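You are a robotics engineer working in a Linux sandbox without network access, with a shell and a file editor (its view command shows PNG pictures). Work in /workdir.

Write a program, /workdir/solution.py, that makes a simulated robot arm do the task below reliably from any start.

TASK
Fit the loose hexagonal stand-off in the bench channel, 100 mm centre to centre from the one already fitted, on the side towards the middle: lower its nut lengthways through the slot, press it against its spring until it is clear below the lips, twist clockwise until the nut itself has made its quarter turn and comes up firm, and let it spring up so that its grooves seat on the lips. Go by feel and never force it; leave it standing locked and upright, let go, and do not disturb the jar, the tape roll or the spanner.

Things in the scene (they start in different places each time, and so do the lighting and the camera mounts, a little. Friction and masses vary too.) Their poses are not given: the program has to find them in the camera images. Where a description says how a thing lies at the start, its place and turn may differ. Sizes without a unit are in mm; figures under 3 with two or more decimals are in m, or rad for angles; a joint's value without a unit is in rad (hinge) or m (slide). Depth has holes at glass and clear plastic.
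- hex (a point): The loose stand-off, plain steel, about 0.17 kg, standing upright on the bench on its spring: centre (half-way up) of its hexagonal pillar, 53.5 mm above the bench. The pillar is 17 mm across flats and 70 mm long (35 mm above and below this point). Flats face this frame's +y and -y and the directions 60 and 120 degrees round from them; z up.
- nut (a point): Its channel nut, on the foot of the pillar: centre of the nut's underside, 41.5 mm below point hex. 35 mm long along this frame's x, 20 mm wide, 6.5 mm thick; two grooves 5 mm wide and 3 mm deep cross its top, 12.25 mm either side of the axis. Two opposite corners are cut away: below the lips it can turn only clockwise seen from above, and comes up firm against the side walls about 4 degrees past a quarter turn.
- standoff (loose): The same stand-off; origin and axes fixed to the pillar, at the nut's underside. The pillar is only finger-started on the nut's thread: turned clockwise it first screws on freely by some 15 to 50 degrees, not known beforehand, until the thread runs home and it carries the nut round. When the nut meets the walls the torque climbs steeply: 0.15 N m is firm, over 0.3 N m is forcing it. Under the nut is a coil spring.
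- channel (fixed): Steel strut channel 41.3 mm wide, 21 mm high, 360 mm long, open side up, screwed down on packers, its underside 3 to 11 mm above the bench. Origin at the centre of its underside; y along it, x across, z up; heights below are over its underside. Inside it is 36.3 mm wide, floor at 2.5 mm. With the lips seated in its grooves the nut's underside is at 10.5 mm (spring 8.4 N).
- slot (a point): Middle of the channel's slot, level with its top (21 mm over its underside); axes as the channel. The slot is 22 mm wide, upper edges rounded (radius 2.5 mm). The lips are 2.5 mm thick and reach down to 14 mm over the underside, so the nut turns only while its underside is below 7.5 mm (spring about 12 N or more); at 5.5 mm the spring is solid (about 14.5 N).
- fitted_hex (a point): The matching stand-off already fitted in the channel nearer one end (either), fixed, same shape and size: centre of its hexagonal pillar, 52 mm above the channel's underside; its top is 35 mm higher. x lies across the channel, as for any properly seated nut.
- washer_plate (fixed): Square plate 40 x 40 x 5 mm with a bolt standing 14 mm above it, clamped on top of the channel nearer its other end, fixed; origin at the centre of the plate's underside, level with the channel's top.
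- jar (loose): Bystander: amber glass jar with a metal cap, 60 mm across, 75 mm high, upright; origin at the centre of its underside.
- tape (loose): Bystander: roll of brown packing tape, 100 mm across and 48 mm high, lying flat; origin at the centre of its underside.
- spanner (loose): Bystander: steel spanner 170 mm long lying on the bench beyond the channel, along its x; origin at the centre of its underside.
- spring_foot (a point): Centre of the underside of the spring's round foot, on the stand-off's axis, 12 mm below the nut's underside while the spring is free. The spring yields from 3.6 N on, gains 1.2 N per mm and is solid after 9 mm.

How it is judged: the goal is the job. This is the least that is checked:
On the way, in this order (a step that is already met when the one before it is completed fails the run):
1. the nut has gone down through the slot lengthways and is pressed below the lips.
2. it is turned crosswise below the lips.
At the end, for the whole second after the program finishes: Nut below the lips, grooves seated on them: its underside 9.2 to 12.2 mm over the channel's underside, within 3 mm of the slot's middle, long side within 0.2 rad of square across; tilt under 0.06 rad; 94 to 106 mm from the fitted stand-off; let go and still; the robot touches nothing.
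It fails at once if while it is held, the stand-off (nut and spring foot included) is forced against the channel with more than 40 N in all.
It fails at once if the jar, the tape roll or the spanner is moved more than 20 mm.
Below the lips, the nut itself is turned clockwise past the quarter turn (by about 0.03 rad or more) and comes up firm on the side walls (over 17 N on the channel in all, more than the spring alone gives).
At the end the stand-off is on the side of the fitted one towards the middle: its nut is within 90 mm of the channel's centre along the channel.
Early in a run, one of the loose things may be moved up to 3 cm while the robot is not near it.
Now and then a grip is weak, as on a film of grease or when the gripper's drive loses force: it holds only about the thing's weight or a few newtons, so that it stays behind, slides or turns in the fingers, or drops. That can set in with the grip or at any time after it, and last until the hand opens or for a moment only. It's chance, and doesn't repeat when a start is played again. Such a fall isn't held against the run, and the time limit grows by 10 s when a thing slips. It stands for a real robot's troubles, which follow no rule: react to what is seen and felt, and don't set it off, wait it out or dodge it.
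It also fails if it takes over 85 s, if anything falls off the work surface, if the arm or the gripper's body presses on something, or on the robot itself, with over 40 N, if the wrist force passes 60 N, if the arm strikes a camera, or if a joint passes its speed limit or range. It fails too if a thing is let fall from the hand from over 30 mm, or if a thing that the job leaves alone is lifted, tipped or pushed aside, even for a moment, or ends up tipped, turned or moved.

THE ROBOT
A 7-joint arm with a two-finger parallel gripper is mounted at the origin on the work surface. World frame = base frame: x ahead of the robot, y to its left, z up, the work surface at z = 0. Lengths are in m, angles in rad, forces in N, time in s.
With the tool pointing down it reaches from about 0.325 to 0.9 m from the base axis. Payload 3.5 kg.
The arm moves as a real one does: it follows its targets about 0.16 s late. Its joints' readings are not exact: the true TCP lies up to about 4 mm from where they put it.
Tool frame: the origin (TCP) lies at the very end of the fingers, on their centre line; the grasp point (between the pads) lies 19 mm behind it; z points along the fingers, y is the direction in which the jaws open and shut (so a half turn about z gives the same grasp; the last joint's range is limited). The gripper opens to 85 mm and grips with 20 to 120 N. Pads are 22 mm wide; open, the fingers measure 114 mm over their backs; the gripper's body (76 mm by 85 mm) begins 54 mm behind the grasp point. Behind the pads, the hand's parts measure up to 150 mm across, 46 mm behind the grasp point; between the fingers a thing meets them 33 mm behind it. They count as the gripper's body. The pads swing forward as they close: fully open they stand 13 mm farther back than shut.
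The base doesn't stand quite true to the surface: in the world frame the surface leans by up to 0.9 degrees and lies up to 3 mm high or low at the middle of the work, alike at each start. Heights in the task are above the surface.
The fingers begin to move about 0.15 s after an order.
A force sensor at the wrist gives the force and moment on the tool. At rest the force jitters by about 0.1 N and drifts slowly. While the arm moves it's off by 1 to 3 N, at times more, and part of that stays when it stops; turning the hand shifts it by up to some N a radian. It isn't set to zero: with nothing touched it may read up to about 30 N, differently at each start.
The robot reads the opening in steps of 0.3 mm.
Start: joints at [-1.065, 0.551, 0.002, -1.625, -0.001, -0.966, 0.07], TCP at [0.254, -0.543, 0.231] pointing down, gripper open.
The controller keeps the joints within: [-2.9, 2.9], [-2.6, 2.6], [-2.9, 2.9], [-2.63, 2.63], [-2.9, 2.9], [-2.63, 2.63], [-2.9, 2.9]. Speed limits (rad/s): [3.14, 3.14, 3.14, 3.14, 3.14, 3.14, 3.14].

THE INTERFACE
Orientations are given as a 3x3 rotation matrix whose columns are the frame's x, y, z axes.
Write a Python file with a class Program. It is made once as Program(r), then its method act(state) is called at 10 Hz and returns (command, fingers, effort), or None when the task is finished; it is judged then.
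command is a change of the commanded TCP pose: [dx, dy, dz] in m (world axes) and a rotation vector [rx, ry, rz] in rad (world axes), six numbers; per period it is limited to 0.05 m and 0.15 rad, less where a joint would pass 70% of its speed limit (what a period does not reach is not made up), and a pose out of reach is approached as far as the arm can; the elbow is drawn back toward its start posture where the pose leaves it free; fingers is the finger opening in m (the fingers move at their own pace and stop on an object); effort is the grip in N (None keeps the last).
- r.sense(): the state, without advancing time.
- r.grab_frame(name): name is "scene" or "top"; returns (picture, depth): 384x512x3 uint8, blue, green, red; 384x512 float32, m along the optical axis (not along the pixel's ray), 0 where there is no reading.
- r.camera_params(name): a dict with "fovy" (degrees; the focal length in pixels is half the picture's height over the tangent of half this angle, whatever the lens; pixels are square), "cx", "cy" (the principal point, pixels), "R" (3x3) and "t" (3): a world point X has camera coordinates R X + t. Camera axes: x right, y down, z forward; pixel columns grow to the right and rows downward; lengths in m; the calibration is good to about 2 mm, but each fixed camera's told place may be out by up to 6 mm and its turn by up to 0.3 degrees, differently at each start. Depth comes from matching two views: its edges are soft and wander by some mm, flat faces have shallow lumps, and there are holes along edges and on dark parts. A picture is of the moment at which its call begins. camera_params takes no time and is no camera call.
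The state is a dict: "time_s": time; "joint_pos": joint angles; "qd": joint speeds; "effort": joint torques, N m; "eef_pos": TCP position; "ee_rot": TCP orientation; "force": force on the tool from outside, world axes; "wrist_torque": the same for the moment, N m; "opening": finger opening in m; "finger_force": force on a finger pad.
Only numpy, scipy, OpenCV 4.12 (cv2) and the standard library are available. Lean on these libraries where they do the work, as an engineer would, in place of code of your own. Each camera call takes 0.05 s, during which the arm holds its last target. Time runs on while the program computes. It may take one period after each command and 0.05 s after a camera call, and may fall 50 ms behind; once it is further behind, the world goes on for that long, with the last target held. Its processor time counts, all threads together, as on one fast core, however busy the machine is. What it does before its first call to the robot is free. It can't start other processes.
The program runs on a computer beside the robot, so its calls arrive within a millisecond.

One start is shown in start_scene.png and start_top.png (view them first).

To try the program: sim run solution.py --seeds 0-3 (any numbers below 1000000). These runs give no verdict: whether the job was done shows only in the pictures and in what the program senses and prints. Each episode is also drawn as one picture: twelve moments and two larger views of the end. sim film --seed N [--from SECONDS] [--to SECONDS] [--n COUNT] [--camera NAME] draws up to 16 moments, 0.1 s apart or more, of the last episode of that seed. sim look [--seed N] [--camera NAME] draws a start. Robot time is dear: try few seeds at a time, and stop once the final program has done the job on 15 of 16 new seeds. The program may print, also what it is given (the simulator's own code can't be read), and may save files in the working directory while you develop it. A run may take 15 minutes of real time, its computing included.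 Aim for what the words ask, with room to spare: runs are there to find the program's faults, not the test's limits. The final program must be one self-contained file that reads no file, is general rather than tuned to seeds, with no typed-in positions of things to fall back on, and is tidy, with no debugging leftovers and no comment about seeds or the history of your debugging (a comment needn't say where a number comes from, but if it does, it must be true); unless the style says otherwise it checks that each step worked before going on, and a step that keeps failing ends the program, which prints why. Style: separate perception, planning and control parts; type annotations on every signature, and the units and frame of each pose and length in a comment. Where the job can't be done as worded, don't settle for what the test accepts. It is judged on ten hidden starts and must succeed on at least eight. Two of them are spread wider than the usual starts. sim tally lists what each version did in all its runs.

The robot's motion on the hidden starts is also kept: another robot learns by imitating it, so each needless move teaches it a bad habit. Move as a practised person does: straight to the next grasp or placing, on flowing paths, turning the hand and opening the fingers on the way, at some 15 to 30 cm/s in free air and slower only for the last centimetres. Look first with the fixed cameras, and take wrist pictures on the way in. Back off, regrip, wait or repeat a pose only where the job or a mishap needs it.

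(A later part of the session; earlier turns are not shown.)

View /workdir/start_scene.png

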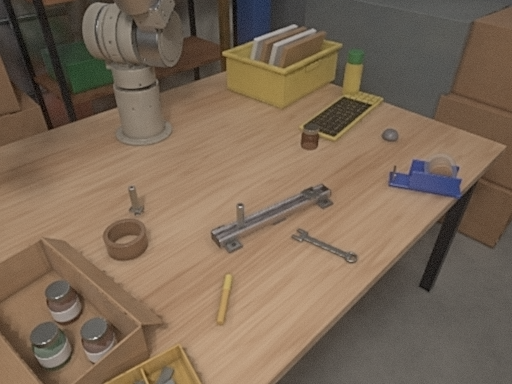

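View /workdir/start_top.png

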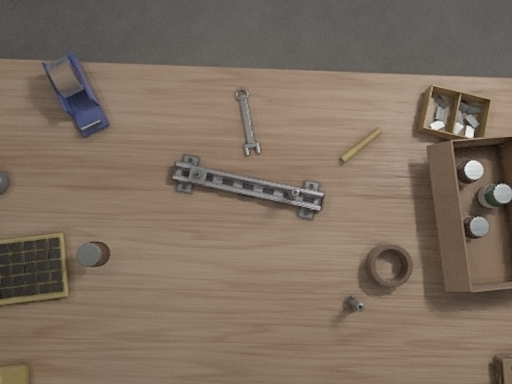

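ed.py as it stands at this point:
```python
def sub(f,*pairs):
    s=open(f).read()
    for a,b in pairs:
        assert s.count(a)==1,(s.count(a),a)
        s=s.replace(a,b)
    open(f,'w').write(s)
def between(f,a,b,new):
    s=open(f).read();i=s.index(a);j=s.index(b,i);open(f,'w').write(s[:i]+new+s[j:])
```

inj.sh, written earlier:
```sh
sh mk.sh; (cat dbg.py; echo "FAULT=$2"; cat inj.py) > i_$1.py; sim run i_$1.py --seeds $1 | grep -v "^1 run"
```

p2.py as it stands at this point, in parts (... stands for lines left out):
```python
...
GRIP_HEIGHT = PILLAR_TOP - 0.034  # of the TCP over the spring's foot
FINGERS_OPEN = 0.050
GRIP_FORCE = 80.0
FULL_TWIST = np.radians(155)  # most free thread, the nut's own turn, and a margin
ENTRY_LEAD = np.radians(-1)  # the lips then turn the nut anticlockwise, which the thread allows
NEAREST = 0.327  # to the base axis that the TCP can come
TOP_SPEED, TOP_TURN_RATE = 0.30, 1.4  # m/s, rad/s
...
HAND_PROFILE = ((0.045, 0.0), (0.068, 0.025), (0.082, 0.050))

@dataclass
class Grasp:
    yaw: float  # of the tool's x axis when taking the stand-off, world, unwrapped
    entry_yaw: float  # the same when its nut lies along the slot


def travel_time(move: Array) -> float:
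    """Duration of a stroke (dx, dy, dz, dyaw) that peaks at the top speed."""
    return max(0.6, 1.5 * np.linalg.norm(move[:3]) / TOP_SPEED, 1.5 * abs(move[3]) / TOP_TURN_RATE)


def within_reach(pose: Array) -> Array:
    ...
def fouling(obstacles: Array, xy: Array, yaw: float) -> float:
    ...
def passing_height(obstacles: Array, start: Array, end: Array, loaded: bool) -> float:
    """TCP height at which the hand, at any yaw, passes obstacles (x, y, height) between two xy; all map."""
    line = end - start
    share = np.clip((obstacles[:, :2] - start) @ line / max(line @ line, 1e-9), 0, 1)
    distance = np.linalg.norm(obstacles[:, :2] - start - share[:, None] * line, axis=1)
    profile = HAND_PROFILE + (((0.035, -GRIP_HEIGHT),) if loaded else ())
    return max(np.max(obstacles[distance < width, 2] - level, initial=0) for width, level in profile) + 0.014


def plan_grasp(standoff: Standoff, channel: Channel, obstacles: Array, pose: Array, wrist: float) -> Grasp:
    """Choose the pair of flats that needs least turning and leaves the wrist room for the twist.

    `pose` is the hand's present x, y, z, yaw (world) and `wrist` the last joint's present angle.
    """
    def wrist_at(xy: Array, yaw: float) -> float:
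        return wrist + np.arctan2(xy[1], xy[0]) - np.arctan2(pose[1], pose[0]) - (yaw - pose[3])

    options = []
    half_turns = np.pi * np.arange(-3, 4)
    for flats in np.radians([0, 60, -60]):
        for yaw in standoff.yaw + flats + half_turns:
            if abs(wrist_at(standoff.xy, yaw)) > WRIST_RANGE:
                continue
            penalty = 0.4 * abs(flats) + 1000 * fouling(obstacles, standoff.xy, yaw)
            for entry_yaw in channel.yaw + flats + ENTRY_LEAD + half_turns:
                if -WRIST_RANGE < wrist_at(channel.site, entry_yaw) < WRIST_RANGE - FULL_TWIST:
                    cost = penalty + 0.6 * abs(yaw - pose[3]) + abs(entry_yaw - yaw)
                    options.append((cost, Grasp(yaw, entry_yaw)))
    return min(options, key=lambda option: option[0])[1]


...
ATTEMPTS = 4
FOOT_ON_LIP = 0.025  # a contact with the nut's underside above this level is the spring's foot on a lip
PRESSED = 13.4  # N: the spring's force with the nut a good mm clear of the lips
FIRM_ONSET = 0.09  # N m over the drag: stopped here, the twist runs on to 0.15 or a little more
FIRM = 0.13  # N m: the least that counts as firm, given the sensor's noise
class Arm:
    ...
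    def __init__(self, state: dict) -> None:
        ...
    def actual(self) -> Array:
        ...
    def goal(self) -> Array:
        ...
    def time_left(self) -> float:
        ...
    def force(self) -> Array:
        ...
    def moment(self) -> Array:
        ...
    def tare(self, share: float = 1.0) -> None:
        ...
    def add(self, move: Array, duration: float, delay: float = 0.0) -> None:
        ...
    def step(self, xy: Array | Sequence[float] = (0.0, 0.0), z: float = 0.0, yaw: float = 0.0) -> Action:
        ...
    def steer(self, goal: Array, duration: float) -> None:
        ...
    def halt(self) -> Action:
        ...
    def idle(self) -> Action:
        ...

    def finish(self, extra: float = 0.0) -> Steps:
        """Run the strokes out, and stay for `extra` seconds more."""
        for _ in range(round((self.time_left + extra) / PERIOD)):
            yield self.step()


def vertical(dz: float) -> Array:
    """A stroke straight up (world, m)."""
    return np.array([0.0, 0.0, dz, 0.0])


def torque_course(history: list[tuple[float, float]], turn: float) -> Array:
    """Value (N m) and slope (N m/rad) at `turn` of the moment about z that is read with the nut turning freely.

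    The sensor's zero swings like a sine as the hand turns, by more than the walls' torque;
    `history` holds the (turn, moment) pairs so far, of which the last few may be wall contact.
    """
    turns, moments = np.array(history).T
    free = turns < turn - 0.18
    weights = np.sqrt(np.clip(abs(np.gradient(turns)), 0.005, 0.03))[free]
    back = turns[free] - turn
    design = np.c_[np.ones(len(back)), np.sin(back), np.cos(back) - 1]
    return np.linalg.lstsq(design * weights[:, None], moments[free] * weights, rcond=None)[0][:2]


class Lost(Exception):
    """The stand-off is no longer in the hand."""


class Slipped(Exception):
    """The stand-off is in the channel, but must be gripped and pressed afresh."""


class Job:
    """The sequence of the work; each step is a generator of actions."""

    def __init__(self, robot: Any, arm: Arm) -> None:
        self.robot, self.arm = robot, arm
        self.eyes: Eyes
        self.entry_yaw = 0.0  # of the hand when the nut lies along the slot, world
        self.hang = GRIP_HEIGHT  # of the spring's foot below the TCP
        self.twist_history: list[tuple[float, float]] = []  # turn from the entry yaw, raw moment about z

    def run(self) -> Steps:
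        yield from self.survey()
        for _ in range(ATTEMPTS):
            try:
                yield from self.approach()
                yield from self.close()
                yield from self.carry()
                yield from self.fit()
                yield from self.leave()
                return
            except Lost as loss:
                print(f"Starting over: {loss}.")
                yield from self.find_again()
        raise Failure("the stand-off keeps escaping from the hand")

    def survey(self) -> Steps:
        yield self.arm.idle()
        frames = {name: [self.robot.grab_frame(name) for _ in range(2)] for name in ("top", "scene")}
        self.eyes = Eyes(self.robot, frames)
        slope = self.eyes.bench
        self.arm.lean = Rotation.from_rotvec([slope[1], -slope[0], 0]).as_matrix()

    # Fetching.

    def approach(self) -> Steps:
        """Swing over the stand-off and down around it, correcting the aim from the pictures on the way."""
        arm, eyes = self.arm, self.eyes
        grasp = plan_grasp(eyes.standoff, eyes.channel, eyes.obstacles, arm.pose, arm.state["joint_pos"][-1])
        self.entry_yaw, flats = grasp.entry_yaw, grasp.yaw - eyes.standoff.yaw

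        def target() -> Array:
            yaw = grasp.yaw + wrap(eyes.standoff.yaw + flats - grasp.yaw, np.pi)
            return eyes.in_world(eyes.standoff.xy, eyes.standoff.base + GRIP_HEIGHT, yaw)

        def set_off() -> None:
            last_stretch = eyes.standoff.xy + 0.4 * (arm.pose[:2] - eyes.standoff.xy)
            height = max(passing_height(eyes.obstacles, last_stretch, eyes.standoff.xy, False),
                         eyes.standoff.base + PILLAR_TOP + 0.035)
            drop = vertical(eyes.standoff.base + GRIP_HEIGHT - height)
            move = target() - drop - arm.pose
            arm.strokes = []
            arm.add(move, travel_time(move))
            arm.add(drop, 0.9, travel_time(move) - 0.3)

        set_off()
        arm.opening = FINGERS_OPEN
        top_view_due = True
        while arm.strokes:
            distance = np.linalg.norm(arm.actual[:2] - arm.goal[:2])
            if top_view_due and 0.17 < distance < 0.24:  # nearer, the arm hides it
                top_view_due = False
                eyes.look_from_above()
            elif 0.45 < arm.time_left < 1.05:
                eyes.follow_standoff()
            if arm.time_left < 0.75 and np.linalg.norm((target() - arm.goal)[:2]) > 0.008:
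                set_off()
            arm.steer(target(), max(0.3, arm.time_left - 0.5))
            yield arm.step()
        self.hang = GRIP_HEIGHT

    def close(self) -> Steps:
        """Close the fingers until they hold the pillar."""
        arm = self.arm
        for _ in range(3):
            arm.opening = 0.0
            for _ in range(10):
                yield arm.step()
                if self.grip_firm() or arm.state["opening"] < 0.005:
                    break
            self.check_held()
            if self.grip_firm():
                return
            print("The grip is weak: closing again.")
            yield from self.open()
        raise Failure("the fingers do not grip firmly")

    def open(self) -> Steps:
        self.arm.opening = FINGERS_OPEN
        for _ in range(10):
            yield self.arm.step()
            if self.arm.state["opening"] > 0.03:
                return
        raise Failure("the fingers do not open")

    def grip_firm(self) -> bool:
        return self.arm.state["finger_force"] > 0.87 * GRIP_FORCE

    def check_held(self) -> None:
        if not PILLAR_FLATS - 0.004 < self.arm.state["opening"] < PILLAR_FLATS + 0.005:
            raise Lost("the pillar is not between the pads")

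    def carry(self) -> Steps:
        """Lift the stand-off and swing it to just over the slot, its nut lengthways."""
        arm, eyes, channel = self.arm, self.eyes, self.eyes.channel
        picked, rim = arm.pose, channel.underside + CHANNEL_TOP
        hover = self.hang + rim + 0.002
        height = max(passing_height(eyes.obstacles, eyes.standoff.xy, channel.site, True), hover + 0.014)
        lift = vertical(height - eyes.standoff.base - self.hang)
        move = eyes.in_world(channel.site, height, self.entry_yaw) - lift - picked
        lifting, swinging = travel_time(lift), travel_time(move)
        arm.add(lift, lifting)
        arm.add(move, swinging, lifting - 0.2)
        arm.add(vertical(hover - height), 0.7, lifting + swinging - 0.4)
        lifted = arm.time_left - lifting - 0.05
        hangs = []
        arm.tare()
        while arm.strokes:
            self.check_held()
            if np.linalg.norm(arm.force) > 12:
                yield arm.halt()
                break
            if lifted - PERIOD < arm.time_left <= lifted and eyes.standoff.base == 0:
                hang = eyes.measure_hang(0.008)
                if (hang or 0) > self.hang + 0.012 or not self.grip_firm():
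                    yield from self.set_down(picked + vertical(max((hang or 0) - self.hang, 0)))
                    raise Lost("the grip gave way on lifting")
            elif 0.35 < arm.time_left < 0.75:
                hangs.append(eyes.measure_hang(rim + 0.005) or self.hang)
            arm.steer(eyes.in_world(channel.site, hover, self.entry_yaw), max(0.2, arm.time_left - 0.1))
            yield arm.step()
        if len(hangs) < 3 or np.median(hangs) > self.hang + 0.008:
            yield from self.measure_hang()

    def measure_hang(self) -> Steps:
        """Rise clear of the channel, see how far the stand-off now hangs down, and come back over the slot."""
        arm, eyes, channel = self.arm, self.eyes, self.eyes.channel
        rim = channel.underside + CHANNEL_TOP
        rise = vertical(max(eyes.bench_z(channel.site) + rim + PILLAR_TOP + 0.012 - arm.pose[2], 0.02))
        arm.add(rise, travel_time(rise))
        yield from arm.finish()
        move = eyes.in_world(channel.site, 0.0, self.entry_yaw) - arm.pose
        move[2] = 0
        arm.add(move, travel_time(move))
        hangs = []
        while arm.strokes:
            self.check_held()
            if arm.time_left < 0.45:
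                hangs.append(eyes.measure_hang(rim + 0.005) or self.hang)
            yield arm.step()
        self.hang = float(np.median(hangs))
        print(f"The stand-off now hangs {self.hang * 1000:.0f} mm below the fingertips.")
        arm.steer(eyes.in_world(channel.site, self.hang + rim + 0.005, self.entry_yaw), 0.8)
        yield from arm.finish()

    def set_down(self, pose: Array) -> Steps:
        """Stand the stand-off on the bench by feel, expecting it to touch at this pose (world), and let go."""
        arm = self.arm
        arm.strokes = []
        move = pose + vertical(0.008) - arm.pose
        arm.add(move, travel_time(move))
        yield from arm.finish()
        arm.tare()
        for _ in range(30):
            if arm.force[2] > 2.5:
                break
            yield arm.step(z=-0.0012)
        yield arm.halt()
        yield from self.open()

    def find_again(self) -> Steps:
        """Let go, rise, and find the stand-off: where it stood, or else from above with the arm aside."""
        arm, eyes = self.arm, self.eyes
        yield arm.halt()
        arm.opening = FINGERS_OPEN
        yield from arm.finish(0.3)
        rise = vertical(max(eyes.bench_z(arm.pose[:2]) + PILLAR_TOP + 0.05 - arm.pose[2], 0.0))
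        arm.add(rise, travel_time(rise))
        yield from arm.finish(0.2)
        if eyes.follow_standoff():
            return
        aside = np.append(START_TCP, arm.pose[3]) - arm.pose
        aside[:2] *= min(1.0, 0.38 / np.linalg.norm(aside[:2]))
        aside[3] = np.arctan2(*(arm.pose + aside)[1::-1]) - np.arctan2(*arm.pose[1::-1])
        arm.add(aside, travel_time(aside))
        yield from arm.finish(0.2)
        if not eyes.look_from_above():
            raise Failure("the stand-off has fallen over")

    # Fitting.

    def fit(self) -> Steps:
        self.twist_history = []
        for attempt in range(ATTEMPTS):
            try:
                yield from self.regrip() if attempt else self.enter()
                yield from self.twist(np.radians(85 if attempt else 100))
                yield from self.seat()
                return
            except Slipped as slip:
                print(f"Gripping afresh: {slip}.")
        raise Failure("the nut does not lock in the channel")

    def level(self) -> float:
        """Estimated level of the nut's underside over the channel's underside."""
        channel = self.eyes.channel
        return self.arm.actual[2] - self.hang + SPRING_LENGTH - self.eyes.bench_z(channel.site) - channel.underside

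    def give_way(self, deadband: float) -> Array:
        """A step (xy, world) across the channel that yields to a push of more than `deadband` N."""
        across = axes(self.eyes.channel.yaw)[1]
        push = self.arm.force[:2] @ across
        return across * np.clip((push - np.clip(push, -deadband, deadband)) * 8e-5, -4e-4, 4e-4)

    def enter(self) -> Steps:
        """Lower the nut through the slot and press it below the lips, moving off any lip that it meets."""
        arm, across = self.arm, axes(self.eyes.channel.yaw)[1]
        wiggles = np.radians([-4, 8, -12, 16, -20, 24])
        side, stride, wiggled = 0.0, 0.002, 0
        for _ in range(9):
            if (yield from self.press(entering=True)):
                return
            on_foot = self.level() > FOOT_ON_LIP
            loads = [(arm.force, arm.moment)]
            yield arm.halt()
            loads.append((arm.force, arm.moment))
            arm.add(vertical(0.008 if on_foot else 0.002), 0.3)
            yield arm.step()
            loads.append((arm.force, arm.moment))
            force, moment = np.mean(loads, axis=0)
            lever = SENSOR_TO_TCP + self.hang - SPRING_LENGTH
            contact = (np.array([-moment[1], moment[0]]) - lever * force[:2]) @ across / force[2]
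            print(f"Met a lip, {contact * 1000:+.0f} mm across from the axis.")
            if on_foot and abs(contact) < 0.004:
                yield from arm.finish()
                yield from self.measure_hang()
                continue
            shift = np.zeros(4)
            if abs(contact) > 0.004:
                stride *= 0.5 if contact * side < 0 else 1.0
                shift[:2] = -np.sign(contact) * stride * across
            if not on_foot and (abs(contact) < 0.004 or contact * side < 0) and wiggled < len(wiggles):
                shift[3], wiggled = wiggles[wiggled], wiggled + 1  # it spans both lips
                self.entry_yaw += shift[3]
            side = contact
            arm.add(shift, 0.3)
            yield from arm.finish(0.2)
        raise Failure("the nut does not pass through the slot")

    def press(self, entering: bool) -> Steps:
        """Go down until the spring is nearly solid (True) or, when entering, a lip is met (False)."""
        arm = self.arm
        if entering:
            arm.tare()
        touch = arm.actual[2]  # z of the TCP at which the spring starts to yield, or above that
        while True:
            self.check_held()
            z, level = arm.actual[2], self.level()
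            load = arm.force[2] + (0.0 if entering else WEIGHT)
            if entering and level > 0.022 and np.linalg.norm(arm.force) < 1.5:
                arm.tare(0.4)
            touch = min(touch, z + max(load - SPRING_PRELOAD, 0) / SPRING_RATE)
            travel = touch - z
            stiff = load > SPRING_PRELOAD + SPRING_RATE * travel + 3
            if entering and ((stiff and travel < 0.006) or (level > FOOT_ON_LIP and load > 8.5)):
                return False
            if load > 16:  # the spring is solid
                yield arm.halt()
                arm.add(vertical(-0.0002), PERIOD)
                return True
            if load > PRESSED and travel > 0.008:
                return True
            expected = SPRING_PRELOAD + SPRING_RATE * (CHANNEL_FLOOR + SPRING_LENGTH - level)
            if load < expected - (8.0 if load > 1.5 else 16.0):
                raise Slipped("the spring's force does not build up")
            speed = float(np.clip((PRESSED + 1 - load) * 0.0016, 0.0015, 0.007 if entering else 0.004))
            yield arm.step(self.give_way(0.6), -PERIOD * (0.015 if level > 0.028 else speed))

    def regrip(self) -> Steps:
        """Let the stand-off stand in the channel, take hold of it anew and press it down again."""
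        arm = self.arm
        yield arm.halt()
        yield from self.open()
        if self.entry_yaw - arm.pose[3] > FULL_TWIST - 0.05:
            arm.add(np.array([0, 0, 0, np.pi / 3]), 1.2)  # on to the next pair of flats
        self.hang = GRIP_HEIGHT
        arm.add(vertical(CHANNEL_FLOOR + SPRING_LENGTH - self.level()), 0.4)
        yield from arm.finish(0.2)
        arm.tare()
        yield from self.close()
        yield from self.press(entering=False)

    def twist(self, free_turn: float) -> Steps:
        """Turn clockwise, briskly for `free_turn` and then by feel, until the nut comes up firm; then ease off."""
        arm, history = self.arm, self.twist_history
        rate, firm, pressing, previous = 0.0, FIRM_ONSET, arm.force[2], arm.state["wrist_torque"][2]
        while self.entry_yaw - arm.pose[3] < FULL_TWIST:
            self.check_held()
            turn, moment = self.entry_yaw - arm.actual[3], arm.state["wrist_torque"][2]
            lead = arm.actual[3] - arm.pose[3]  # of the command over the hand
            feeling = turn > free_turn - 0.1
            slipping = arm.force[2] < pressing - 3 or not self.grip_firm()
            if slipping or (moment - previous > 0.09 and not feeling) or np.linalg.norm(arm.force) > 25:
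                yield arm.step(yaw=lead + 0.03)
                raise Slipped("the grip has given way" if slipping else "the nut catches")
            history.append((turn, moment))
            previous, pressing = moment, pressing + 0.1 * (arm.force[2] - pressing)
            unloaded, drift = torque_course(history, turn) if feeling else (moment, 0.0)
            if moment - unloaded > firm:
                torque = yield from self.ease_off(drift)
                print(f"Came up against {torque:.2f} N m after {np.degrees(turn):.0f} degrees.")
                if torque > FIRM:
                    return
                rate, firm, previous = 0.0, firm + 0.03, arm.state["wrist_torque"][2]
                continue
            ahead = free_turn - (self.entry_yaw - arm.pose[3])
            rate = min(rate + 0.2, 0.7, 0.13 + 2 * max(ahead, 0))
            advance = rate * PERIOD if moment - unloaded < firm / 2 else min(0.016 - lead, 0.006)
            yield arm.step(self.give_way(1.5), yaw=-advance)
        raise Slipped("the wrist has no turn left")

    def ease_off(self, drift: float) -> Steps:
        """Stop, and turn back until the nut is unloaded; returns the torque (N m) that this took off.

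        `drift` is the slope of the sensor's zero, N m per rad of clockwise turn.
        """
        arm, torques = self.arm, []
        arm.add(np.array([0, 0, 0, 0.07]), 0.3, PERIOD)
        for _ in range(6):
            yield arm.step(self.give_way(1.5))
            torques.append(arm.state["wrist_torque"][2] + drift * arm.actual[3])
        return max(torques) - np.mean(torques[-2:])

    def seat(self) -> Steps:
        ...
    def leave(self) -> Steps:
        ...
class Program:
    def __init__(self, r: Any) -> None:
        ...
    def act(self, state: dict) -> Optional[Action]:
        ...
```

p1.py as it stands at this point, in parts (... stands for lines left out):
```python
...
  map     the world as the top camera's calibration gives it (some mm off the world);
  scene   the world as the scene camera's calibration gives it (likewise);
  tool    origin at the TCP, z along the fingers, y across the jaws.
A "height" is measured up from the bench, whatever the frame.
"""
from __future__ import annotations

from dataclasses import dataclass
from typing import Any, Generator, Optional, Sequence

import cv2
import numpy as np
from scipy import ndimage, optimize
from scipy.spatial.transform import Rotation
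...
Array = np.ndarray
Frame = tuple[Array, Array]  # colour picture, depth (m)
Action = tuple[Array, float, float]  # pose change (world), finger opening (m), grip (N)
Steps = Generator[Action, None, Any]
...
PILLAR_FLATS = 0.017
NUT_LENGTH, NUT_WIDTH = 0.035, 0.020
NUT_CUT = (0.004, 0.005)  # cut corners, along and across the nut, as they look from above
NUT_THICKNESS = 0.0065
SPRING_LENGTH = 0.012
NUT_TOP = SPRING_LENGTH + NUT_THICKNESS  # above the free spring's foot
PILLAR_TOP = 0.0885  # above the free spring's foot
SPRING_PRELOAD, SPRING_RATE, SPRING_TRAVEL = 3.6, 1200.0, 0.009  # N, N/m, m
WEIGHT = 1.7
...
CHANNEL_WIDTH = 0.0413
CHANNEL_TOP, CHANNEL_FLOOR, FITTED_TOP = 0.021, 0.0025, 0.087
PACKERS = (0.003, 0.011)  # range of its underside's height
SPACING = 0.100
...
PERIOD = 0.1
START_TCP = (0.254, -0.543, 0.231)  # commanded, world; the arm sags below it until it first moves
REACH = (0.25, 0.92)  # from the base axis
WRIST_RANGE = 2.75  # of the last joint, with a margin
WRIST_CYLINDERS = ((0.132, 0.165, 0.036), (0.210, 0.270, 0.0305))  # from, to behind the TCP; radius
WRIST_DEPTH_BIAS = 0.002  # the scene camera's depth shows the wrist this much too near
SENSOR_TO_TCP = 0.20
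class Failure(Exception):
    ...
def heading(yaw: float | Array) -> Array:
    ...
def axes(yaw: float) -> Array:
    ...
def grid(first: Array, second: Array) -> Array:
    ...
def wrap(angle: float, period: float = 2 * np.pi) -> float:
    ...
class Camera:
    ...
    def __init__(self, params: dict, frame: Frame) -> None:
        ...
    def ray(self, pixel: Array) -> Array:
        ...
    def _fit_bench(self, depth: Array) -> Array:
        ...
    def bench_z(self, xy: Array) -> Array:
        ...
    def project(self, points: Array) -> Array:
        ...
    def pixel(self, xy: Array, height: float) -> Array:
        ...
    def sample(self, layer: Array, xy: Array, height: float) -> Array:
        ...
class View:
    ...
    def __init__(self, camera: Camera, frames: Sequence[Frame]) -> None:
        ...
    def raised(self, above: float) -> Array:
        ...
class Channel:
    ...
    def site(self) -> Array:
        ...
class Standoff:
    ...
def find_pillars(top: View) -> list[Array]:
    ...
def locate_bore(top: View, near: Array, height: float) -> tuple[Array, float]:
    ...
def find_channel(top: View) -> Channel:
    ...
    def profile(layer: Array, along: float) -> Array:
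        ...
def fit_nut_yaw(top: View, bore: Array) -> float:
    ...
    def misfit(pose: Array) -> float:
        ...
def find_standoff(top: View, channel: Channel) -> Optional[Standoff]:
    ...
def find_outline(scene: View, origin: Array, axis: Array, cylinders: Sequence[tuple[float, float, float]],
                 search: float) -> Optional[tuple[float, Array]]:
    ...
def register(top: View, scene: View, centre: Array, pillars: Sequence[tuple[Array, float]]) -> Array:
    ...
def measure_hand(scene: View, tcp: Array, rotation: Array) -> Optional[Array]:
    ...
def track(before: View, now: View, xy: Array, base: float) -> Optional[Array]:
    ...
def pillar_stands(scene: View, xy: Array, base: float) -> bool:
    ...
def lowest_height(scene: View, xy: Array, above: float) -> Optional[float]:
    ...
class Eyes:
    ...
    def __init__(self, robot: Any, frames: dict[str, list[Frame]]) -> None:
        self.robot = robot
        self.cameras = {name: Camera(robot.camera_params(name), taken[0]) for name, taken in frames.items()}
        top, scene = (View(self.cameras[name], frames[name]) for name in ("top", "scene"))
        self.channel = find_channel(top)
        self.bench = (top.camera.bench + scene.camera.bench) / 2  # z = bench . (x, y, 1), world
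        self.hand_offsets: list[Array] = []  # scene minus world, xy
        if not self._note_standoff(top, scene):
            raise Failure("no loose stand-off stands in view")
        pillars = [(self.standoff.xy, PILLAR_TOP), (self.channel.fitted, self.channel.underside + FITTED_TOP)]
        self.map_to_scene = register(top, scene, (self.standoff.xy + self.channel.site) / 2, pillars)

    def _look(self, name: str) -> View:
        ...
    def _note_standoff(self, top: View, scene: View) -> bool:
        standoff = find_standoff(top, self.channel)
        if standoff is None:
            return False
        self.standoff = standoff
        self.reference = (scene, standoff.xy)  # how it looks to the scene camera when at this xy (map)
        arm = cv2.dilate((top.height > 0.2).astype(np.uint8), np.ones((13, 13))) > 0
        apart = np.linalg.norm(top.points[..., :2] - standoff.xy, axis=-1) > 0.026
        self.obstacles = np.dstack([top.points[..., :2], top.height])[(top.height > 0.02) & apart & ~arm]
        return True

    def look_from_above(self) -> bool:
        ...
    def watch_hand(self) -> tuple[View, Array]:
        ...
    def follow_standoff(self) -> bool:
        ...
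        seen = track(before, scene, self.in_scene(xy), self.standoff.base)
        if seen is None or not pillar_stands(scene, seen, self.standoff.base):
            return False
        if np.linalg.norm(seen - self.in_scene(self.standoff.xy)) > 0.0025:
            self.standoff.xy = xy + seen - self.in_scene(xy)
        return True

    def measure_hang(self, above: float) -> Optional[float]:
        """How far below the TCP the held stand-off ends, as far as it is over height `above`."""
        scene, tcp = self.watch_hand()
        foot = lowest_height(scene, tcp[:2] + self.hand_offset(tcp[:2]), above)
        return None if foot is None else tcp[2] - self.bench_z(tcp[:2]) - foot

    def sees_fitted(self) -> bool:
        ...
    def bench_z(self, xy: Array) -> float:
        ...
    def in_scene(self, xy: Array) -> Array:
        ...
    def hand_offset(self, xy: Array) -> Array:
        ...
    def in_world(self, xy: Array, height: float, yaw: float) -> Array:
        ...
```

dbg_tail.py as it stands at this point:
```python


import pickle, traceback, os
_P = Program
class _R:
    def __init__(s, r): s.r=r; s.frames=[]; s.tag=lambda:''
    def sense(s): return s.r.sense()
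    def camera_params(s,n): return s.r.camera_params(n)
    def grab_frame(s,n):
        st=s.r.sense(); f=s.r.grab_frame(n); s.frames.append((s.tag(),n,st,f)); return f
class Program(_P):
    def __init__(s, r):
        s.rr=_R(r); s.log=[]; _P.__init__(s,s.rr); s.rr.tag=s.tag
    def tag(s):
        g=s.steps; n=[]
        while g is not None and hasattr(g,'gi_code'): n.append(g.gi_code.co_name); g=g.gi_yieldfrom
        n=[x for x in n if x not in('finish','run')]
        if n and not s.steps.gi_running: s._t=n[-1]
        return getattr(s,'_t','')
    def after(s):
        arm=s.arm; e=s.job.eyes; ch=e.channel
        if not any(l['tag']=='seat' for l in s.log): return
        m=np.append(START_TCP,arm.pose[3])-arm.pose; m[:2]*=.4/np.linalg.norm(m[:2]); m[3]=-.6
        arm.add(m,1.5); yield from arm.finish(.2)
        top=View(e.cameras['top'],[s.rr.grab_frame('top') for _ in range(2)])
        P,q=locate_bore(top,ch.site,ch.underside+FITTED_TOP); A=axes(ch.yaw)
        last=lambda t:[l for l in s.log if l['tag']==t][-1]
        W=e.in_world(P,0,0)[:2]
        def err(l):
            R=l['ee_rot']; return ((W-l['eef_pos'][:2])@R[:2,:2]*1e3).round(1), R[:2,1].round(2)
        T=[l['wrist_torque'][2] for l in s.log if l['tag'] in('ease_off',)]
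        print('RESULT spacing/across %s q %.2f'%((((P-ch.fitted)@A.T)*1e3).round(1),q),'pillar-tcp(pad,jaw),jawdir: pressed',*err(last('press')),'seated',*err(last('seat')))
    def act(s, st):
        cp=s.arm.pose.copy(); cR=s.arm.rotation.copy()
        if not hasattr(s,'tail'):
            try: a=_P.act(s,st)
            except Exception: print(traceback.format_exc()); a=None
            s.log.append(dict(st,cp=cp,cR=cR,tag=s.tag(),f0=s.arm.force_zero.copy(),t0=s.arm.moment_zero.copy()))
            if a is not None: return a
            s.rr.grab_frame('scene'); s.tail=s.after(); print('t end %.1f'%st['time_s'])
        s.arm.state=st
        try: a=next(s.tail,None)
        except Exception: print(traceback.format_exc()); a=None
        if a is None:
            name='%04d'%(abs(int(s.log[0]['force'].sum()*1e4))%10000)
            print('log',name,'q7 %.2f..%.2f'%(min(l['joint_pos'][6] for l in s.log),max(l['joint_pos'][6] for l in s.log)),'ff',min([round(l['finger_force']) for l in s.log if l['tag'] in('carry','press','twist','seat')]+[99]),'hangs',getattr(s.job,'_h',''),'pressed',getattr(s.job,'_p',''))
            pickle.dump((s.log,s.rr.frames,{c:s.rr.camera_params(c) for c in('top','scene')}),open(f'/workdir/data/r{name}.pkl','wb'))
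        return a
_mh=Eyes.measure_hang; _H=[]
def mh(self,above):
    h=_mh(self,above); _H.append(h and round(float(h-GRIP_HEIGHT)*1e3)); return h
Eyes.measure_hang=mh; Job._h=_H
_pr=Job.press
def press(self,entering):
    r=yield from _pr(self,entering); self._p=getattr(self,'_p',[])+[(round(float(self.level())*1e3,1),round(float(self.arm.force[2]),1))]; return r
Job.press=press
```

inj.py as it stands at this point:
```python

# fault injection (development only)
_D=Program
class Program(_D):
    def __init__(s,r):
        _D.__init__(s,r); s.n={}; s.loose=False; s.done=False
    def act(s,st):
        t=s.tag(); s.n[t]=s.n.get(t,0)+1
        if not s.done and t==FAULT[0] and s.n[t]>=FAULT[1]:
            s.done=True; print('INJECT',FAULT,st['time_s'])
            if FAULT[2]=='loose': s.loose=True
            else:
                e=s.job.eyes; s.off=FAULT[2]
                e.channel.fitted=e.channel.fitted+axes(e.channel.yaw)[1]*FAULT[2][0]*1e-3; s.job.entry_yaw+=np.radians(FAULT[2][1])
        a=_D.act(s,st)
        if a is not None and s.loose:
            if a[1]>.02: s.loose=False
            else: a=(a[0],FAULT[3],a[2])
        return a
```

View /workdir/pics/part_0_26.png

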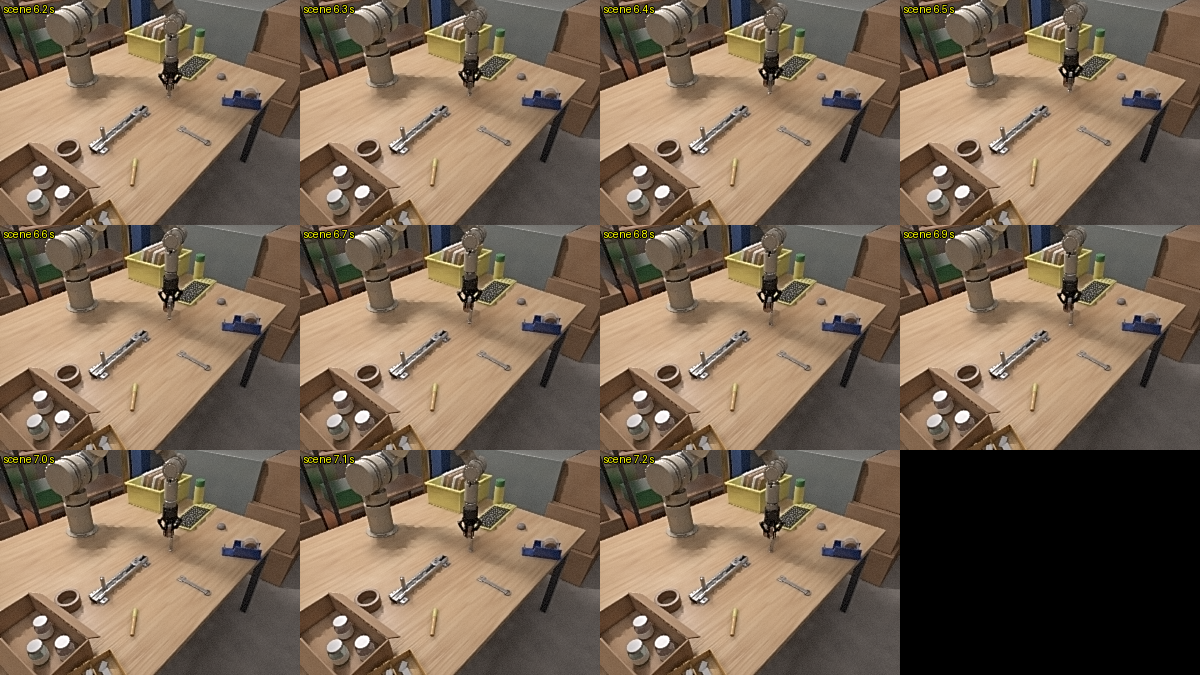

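```bash
cd /workdir; python3 - <<'E'
from ed import *
between('p2.py','    def carry(self)','    def measure_hang(','''    def regrip(self, base: float) -> Steps:
        """Let go of the stand-off, which stands on height `base`, and take hold of it anew."""
        arm = self.arm
        yield arm.halt()
        yield from self.open()
        self.hang = GRIP_HEIGHT
        arm.add(vertical(self.eyes.bench_z(arm.pose[:2]) + base + self.hang - arm.pose[2]), 0.4)
        if self.twist_history and self.entry_yaw - arm.pose[3] > FULL_TWIST - 0.05:
            arm.add(turning(np.pi / 3), 1.2)  # back to the next pair of flats
        yield from arm.finish(0.1)
        arm.tare()
        yield from self.close()

    def carry(self) -> Steps:
        """Bring the stand-off over the slot; if the grip gives way over the bare bench, renew it there."""
        for _ in range(ATTEMPTS):
            if (yield from self.swing()):
                return
            print("The grip is giving way: setting the stand-off down.")
            yield from self.set_down()
            yield from self.regrip(0.0)
        raise Failure("the grip keeps giving way")

    def swing(self) -> Steps:
        """Lift the stand-off and swing it to just over the slot, nut lengthways; False if it should be set down."""
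        arm, eyes, channel = self.arm, self.eyes, self.eyes.channel
        rim = channel.underside + CHANNEL_TOP
        hover = self.hang + rim + 0.002
        height = max(passing_height(eyes.obstacles, arm.pose[:2], channel.site, True), hover + 0.014)
        lift = vertical(eyes.bench_z(arm.pose[:2]) + height - arm.pose[2])
        move = eyes.in_world(channel.site, height, self.entry_yaw) - lift - arm.pose
        lifting, swinging = travel_time(lift), travel_time(move)
        arm.add(lift, lifting)
        arm.add(move, swinging, lifting - 0.2)
        arm.add(vertical(hover - height), 0.7, lifting + swinging - 0.4)
        lifted = arm.time_left - lifting - PERIOD / 2
        hangs = []
        arm.tare()
        while arm.strokes:
            self.check_held()
            if np.linalg.norm(arm.force) > 12:
                yield arm.halt()
                break
            sliding = not self.grip_firm()
            if 0.35 < arm.time_left < 0.75:
                hangs.append(eyes.measure_hang(rim + 0.005) or self.hang)
            elif lifted - PERIOD < arm.time_left <= lifted and bare_bench(eyes.obstacles, arm.pose[:2]):
                sliding |= (eyes.measure_hang(0.008) or self.hang) > self.hang + 0.012
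            if sliding and bare_bench(eyes.obstacles, arm.pose[:2]) and bare_bench(eyes.obstacles, arm.actual[:2]):
                return False
            arm.steer(eyes.in_world(channel.site, hover, self.entry_yaw), max(0.2, arm.time_left - 0.1))
            yield arm.step()
        if len(hangs) < 4 or np.median(hangs) > self.hang + 0.01:
            yield from self.measure_hang()
        return True

''')
between('p2.py','    def set_down(','    # Fitting.','''    def set_down(self) -> Steps:
        """Go straight down until the spring's foot is on the bench."""
        arm = self.arm
        arm.strokes = []
        arm.tare()
        lowest = self.eyes.bench_z(arm.pose[:2]) + self.hang - 0.0015
        yield arm.step(z=min(arm.actual[2] - arm.pose[2], 0.0))
        while arm.pose[2] > lowest + 1e-6 and arm.force[2] < 7:
            self.check_held()
            yield arm.step(z=max(lowest - arm.pose[2], -0.0035))
        for _ in range(2):
            if arm.force[2] < 7:
                yield arm.step()

    def find_again(self) -> Steps:
        """Let go, move the arm out of the top camera's way, and find the stand-off anew."""
        arm, eyes = self.arm, self.eyes
        arm.opening = FINGERS_OPEN
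        yield arm.halt()
        rise = vertical(max(eyes.bench_z(arm.pose[:2]) + PILLAR_TOP + 0.06 - arm.pose[2], 0.0))
        aside = np.append(START_TCP, arm.pose[3]) - rise - arm.pose
        aside[:2] *= min(1.0, 0.4 / np.linalg.norm(aside[:2]))
        aside[3] = azimuth(arm.pose + aside) - azimuth(arm.pose)
        arm.add(rise, travel_time(rise), 0.2)
        arm.add(aside, travel_time(aside), travel_time(rise))
        yield from arm.finish(0.1)
        if not eyes.look_from_above():
            raise Failure("the stand-off is no longer standing")

''')
between('p2.py','    def fit(self)','    def level(','''    def fit(self) -> Steps:
        """Press, twist and seat; after a slip the stand-off is gripped anew where it stands in the channel."""
        for attempt in range(ATTEMPTS):
            try:
                if attempt:
                    yield from self.regrip(self.eyes.channel.underside + CHANNEL_FLOOR)
                    yield from self.press(entering=False)
                else:
                    yield from self.enter()
                yield from self.twist(np.radians(85 if attempt else 100))
                yield from self.seat()
                return
            except Slipped as slip:
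                print(f"Gripping afresh: {slip}.")
        raise Failure("the nut does not lock in the channel")

''')
between('p2.py','    def enter(self)','    def press(','''    def enter(self) -> Steps:
        """Lower the nut through the slot and press it below the lips, moving off any lip that it meets."""
        arm, frame, search = self.arm, axes(self.eyes.channel.yaw), SlotSearch()
        for _ in range(10):
            if (yield from self.press(entering=True)):
                return
            on_foot = self.level() > FOOT_ON_LIP
            loads = [(arm.force, arm.moment)]
            yield arm.halt()
            loads.append((arm.force, arm.moment))
            arm.add(vertical(0.008 if on_foot else 0.002), 0.3)
            yield arm.step()
            loads.append((arm.force, arm.moment))
            force, moment = np.mean(loads, axis=0)
            lever = SENSOR_TO_TCP + self.hang - SPRING_LENGTH
            along, across = frame @ (np.array([-moment[1], moment[0]]) - lever * force[:2]) / force[2]
            print(f"Met a lip {along * 1000:+.0f} mm along and {across * 1000:+.0f} mm across from the axis.")
            if on_foot and abs(across) < OFF_AXIS:  # the floor, then: the stand-off hangs lower than thought
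                yield from self.measure_hang()
                continue
            shift, turn = search.next_move(0.0 if on_foot else along, across)
            self.entry_yaw += turn
            arm.add(np.array([*shift * frame[1], 0.0, turn]), max(0.3, 2 * abs(turn)))
            yield from arm.finish(0.2)
        raise Failure("the nut does not pass through the slot")

''')
between('p2.py','''    def regrip(self) -> Steps:''','    def twist(','')
sub('p2.py',('''            if load < expected - (8.0 if load > 1.5 else 16.0):
''','''            if load < expected - (8.0 if load > 1.5 else 16.0) or (expected > 5 and not self.grip_firm()):
'''),
('arm.add(np.array([0, 0, 0, 0.07]), 0.3, PERIOD)','arm.add(turning(0.07), 0.3, PERIOD)'),
('''                print(f"Starting over: {loss}.")
''','''                if self.twist_history:
                    raise Failure(f"{loss}, with the nut part turned") from loss
                print(f"Starting over: {loss}.")
'''),
('''def vertical(dz: float) -> Array:
    """A stroke straight up (world, m)."""
    return np.array([0.0, 0.0, dz, 0.0])


''',''),
('''def travel_time(''','''class SlotSearch:
    """Chooses how to move off the lips from where the nut has landed on them."""

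    def __init__(self) -> None:
        self.stride, self.side = 0.0018, 0.0  # m; sign of the lip last met
        self.sense = -1.0  # the way of turning that last promised relief
        self.sweep = itertools.cycle(np.radians([4, 4, -12, -4, 20, 4]))

    def next_move(self, along: float, across: float) -> tuple[float, float]:
        """Shift across the channel (m) and turn (rad) for a contact at (along, across) from the axis (m)."""
        if abs(across) < OFF_AXIS:  # it lies askew on both lips
            return 0.0, self.sense * next(self.sweep)
        if across * self.side < 0:
            self.stride = 0.001
        self.side = np.sign(across)
        if abs(along) < 2 * OFF_AXIS:
            return -self.side * self.stride, 0.0
        self.sense = -np.sign(along * across)
        return -self.side * self.stride, self.sense * np.radians(2.5)


def vertical(dz: float) -> Array:
    """A stroke (dx, dy, dz, dyaw; world) straight up."""
    return np.array([0.0, 0.0, dz, 0.0])


def turning(dyaw: float) -> Array:
    """A stroke (dx, dy, dz, dyaw; world) that only turns the hand."""
    return np.array([0.0, 0.0, 0.0, dyaw])


def azimuth(position: Array) -> float:
    """Direction of a position (world) from the base axis."""
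    return float(np.arctan2(position[1], position[0]))


def travel_time('''),
("np.arctan2(xy[1], xy[0]) - np.arctan2(pose[1], pose[0])","azimuth(xy) - azimuth(pose)"),
('''def plan_grasp(''','''def bare_bench(obstacles: Array, xy: Array) -> bool:
    """Whether the stand-off can be stood, and the fingers opened, at xy among obstacles (x, y, height); all map."""
    return passing_height(obstacles, xy, xy, True) <= GRIP_HEIGHT


def plan_grasp('''),
("(((0.035, -GRIP_HEIGHT),)","(((0.04, -GRIP_HEIGHT),)"),
("NEAREST = ","OFF_AXIS = 0.004  # a contact is told from the axis if it is felt farther off than this\nNEAREST = "))
sub('p1.py',("from dataclasses","import itertools\nfrom dataclasses"),
('''        self.obstacles = np.dstack([top.points[..., :2], top.height])[(top.height > 0.02) & apart & ~arm]
''','''        seen = np.dstack([top.points[..., :2], top.height])[(top.height > 0.018) & apart & ~arm]
        self.obstacles = np.vstack([self.obstacles, seen])
'''),
('''        if not self._note_standoff(top, scene):
''','''        self.obstacles = np.empty((0, 3))  # x, y (map), height of all that was ever seen on the bench
        if not self._note_standoff(top, scene):
'''))
s=open('inj.py').read()
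s=s.replace("else: a=(a[0],FAULT[3],a[2])","else:\n                s.k=getattr(s,'k',0)+1\n                if s.k<=FAULT[4]: a=(a[0],FAULT[3],a[2])")
open('inj.py','w').write(s)
s=open('dbg_tail.py').read().replace("in('carry','press'","in('swing','press'")
open('dbg_tail.py','w').write(s)
E
sh inj.sh 26 "('swing',5,'loose',.019,3)"; sh inj.sh 27 "('swing',12,'loose',.019,3)"; sh inj.sh 28 "('swing',12,(1.5,-9))";  sh inj.sh 29 "('twist',42,'loose',.0185,99)"
```

```text
seed 26: ran (11.22 s, 0.12 s of it while the program computed)
  peaks (forces smoothed over 0.04 s; joint_speed as a share of its limit): {'wrist_N': 2.93, 'joint_speed': 0.21}
  printed:
    INJECT ('swing', 5, 'loose', 0.019, 3) 6.3167
    The grip is giving way: setting the stand-off down.
    Starting over: the pillar is not between the pads.
    Stopped: the stand-off is no longer standing.
    t end 9.8
    log 3141 q7 0.07..1.16 ff 78 hangs [4] pressed 
seed 26 drawn, picture: /workdir/pics/film_32_26.png
seed 27: ran (35.23 s, 0.12 s of it while the program computed)
  peaks (forces smoothed over 0.04 s; joint_speed as a share of its limit): {'wrist_N': 12.36, 'joint_speed': 0.44}
  printed:
    INJECT ('swing', 12, 'loose', 0.019, 3) 6.975
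    The grip is giving way: setting the stand-off down.
    Starting over: the pillar is not between the pads.
    Met a lip -0 mm along and -0 mm across from the axis.
    Came up against 0.18 N m after 125 degrees.
    The nut rose 4.6 mm.
    The stand-off is fitted.
    t end 32.0
    RESULT spacing/across [1.008e+02 1.000e-01] q 0.92 pillar-tcp(pad,jaw),jawdir: pressed [ 0.  -1.3] [ 0.33 -0.95] seated [-1.4 -0.7] [-0.98  0.21]
    log 2412 q7 -0.39..1.70 ff 78 hangs [-3, 5, 2, 1, 2, 5] pressed [(20.5, 10.2), (6.5, 13.5)]
seed 27 drawn, picture: /workdir/pics/film_33_27.png
seed 28: ran (27.05 s, 0.3 s of it while the program computed)
  peaks (forces smoothed over 0.04 s; joint_speed as a share of its limit): {'wrist_N': 12.35, 'joint_speed': 0.37}
  printed:
    INJECT ('swing', 12, (1.5, -9)) 6.75
    Met a lip -12 mm along and +14 mm across from the axis.
    Came up against 0.19 N m after 126 degrees.
    The nut rose 4.2 mm.
    The stand-off is fitted.
    t end 23.9
    RESULT spacing/across [98.9 -2. ] q 0.91 pillar-tcp(pad,jaw),jawdir: pressed [ 1.3 -1. ] [ 0.92 -0.4 ] seated [-0.3  0.7] [-0.83 -0.56]
    log 6706 q7 -0.98..1.10 ff 78 hangs [-1, 1, 7, 4, 6] pressed [(21.0, 8.2), (7.1, 13.9)]
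seed 28 drawn, picture: /workdir/pics/film_34_28.png
seed 29: ran (36.3 s, 0.15 s of it while the program computed)
  peaks (forces smoothed over 0.04 s; joint_speed as a share of its limit): {'wrist_N': 14.68, 'joint_speed': 0.22}
  printed:
    Gripping afresh: the spring's force does not build up.
    Gripping afresh: the spring's force does not build up.
    INJECT ('twist', 42, 'loose', 0.0185, 99) 19.9
    Gripping afresh: the grip has given way.
    Came up against 0.12 N m after 124 degrees.
    Came up against 0.20 N m after 128 degrees.
    The nut rose 3.4 mm.
    The stand-off is fitted.
    t end 33.1
    RESULT spacing/across [97.1  0.8] q 0.92 pillar-tcp(pad,jaw),jawdir: pressed [2.2 1.4] [-0.96 -0.26] seated [ 2.3 -0.7] [-0.97  0.24]
    log 7172 q7 -0.43..1.77 ff 0 hangs [1, 3, 2, -1, 4] pressed [(6.9, 12.0), (12.8, 13.4)]
seed 29 drawn, picture: /workdir/pics/film_35_29.png
```

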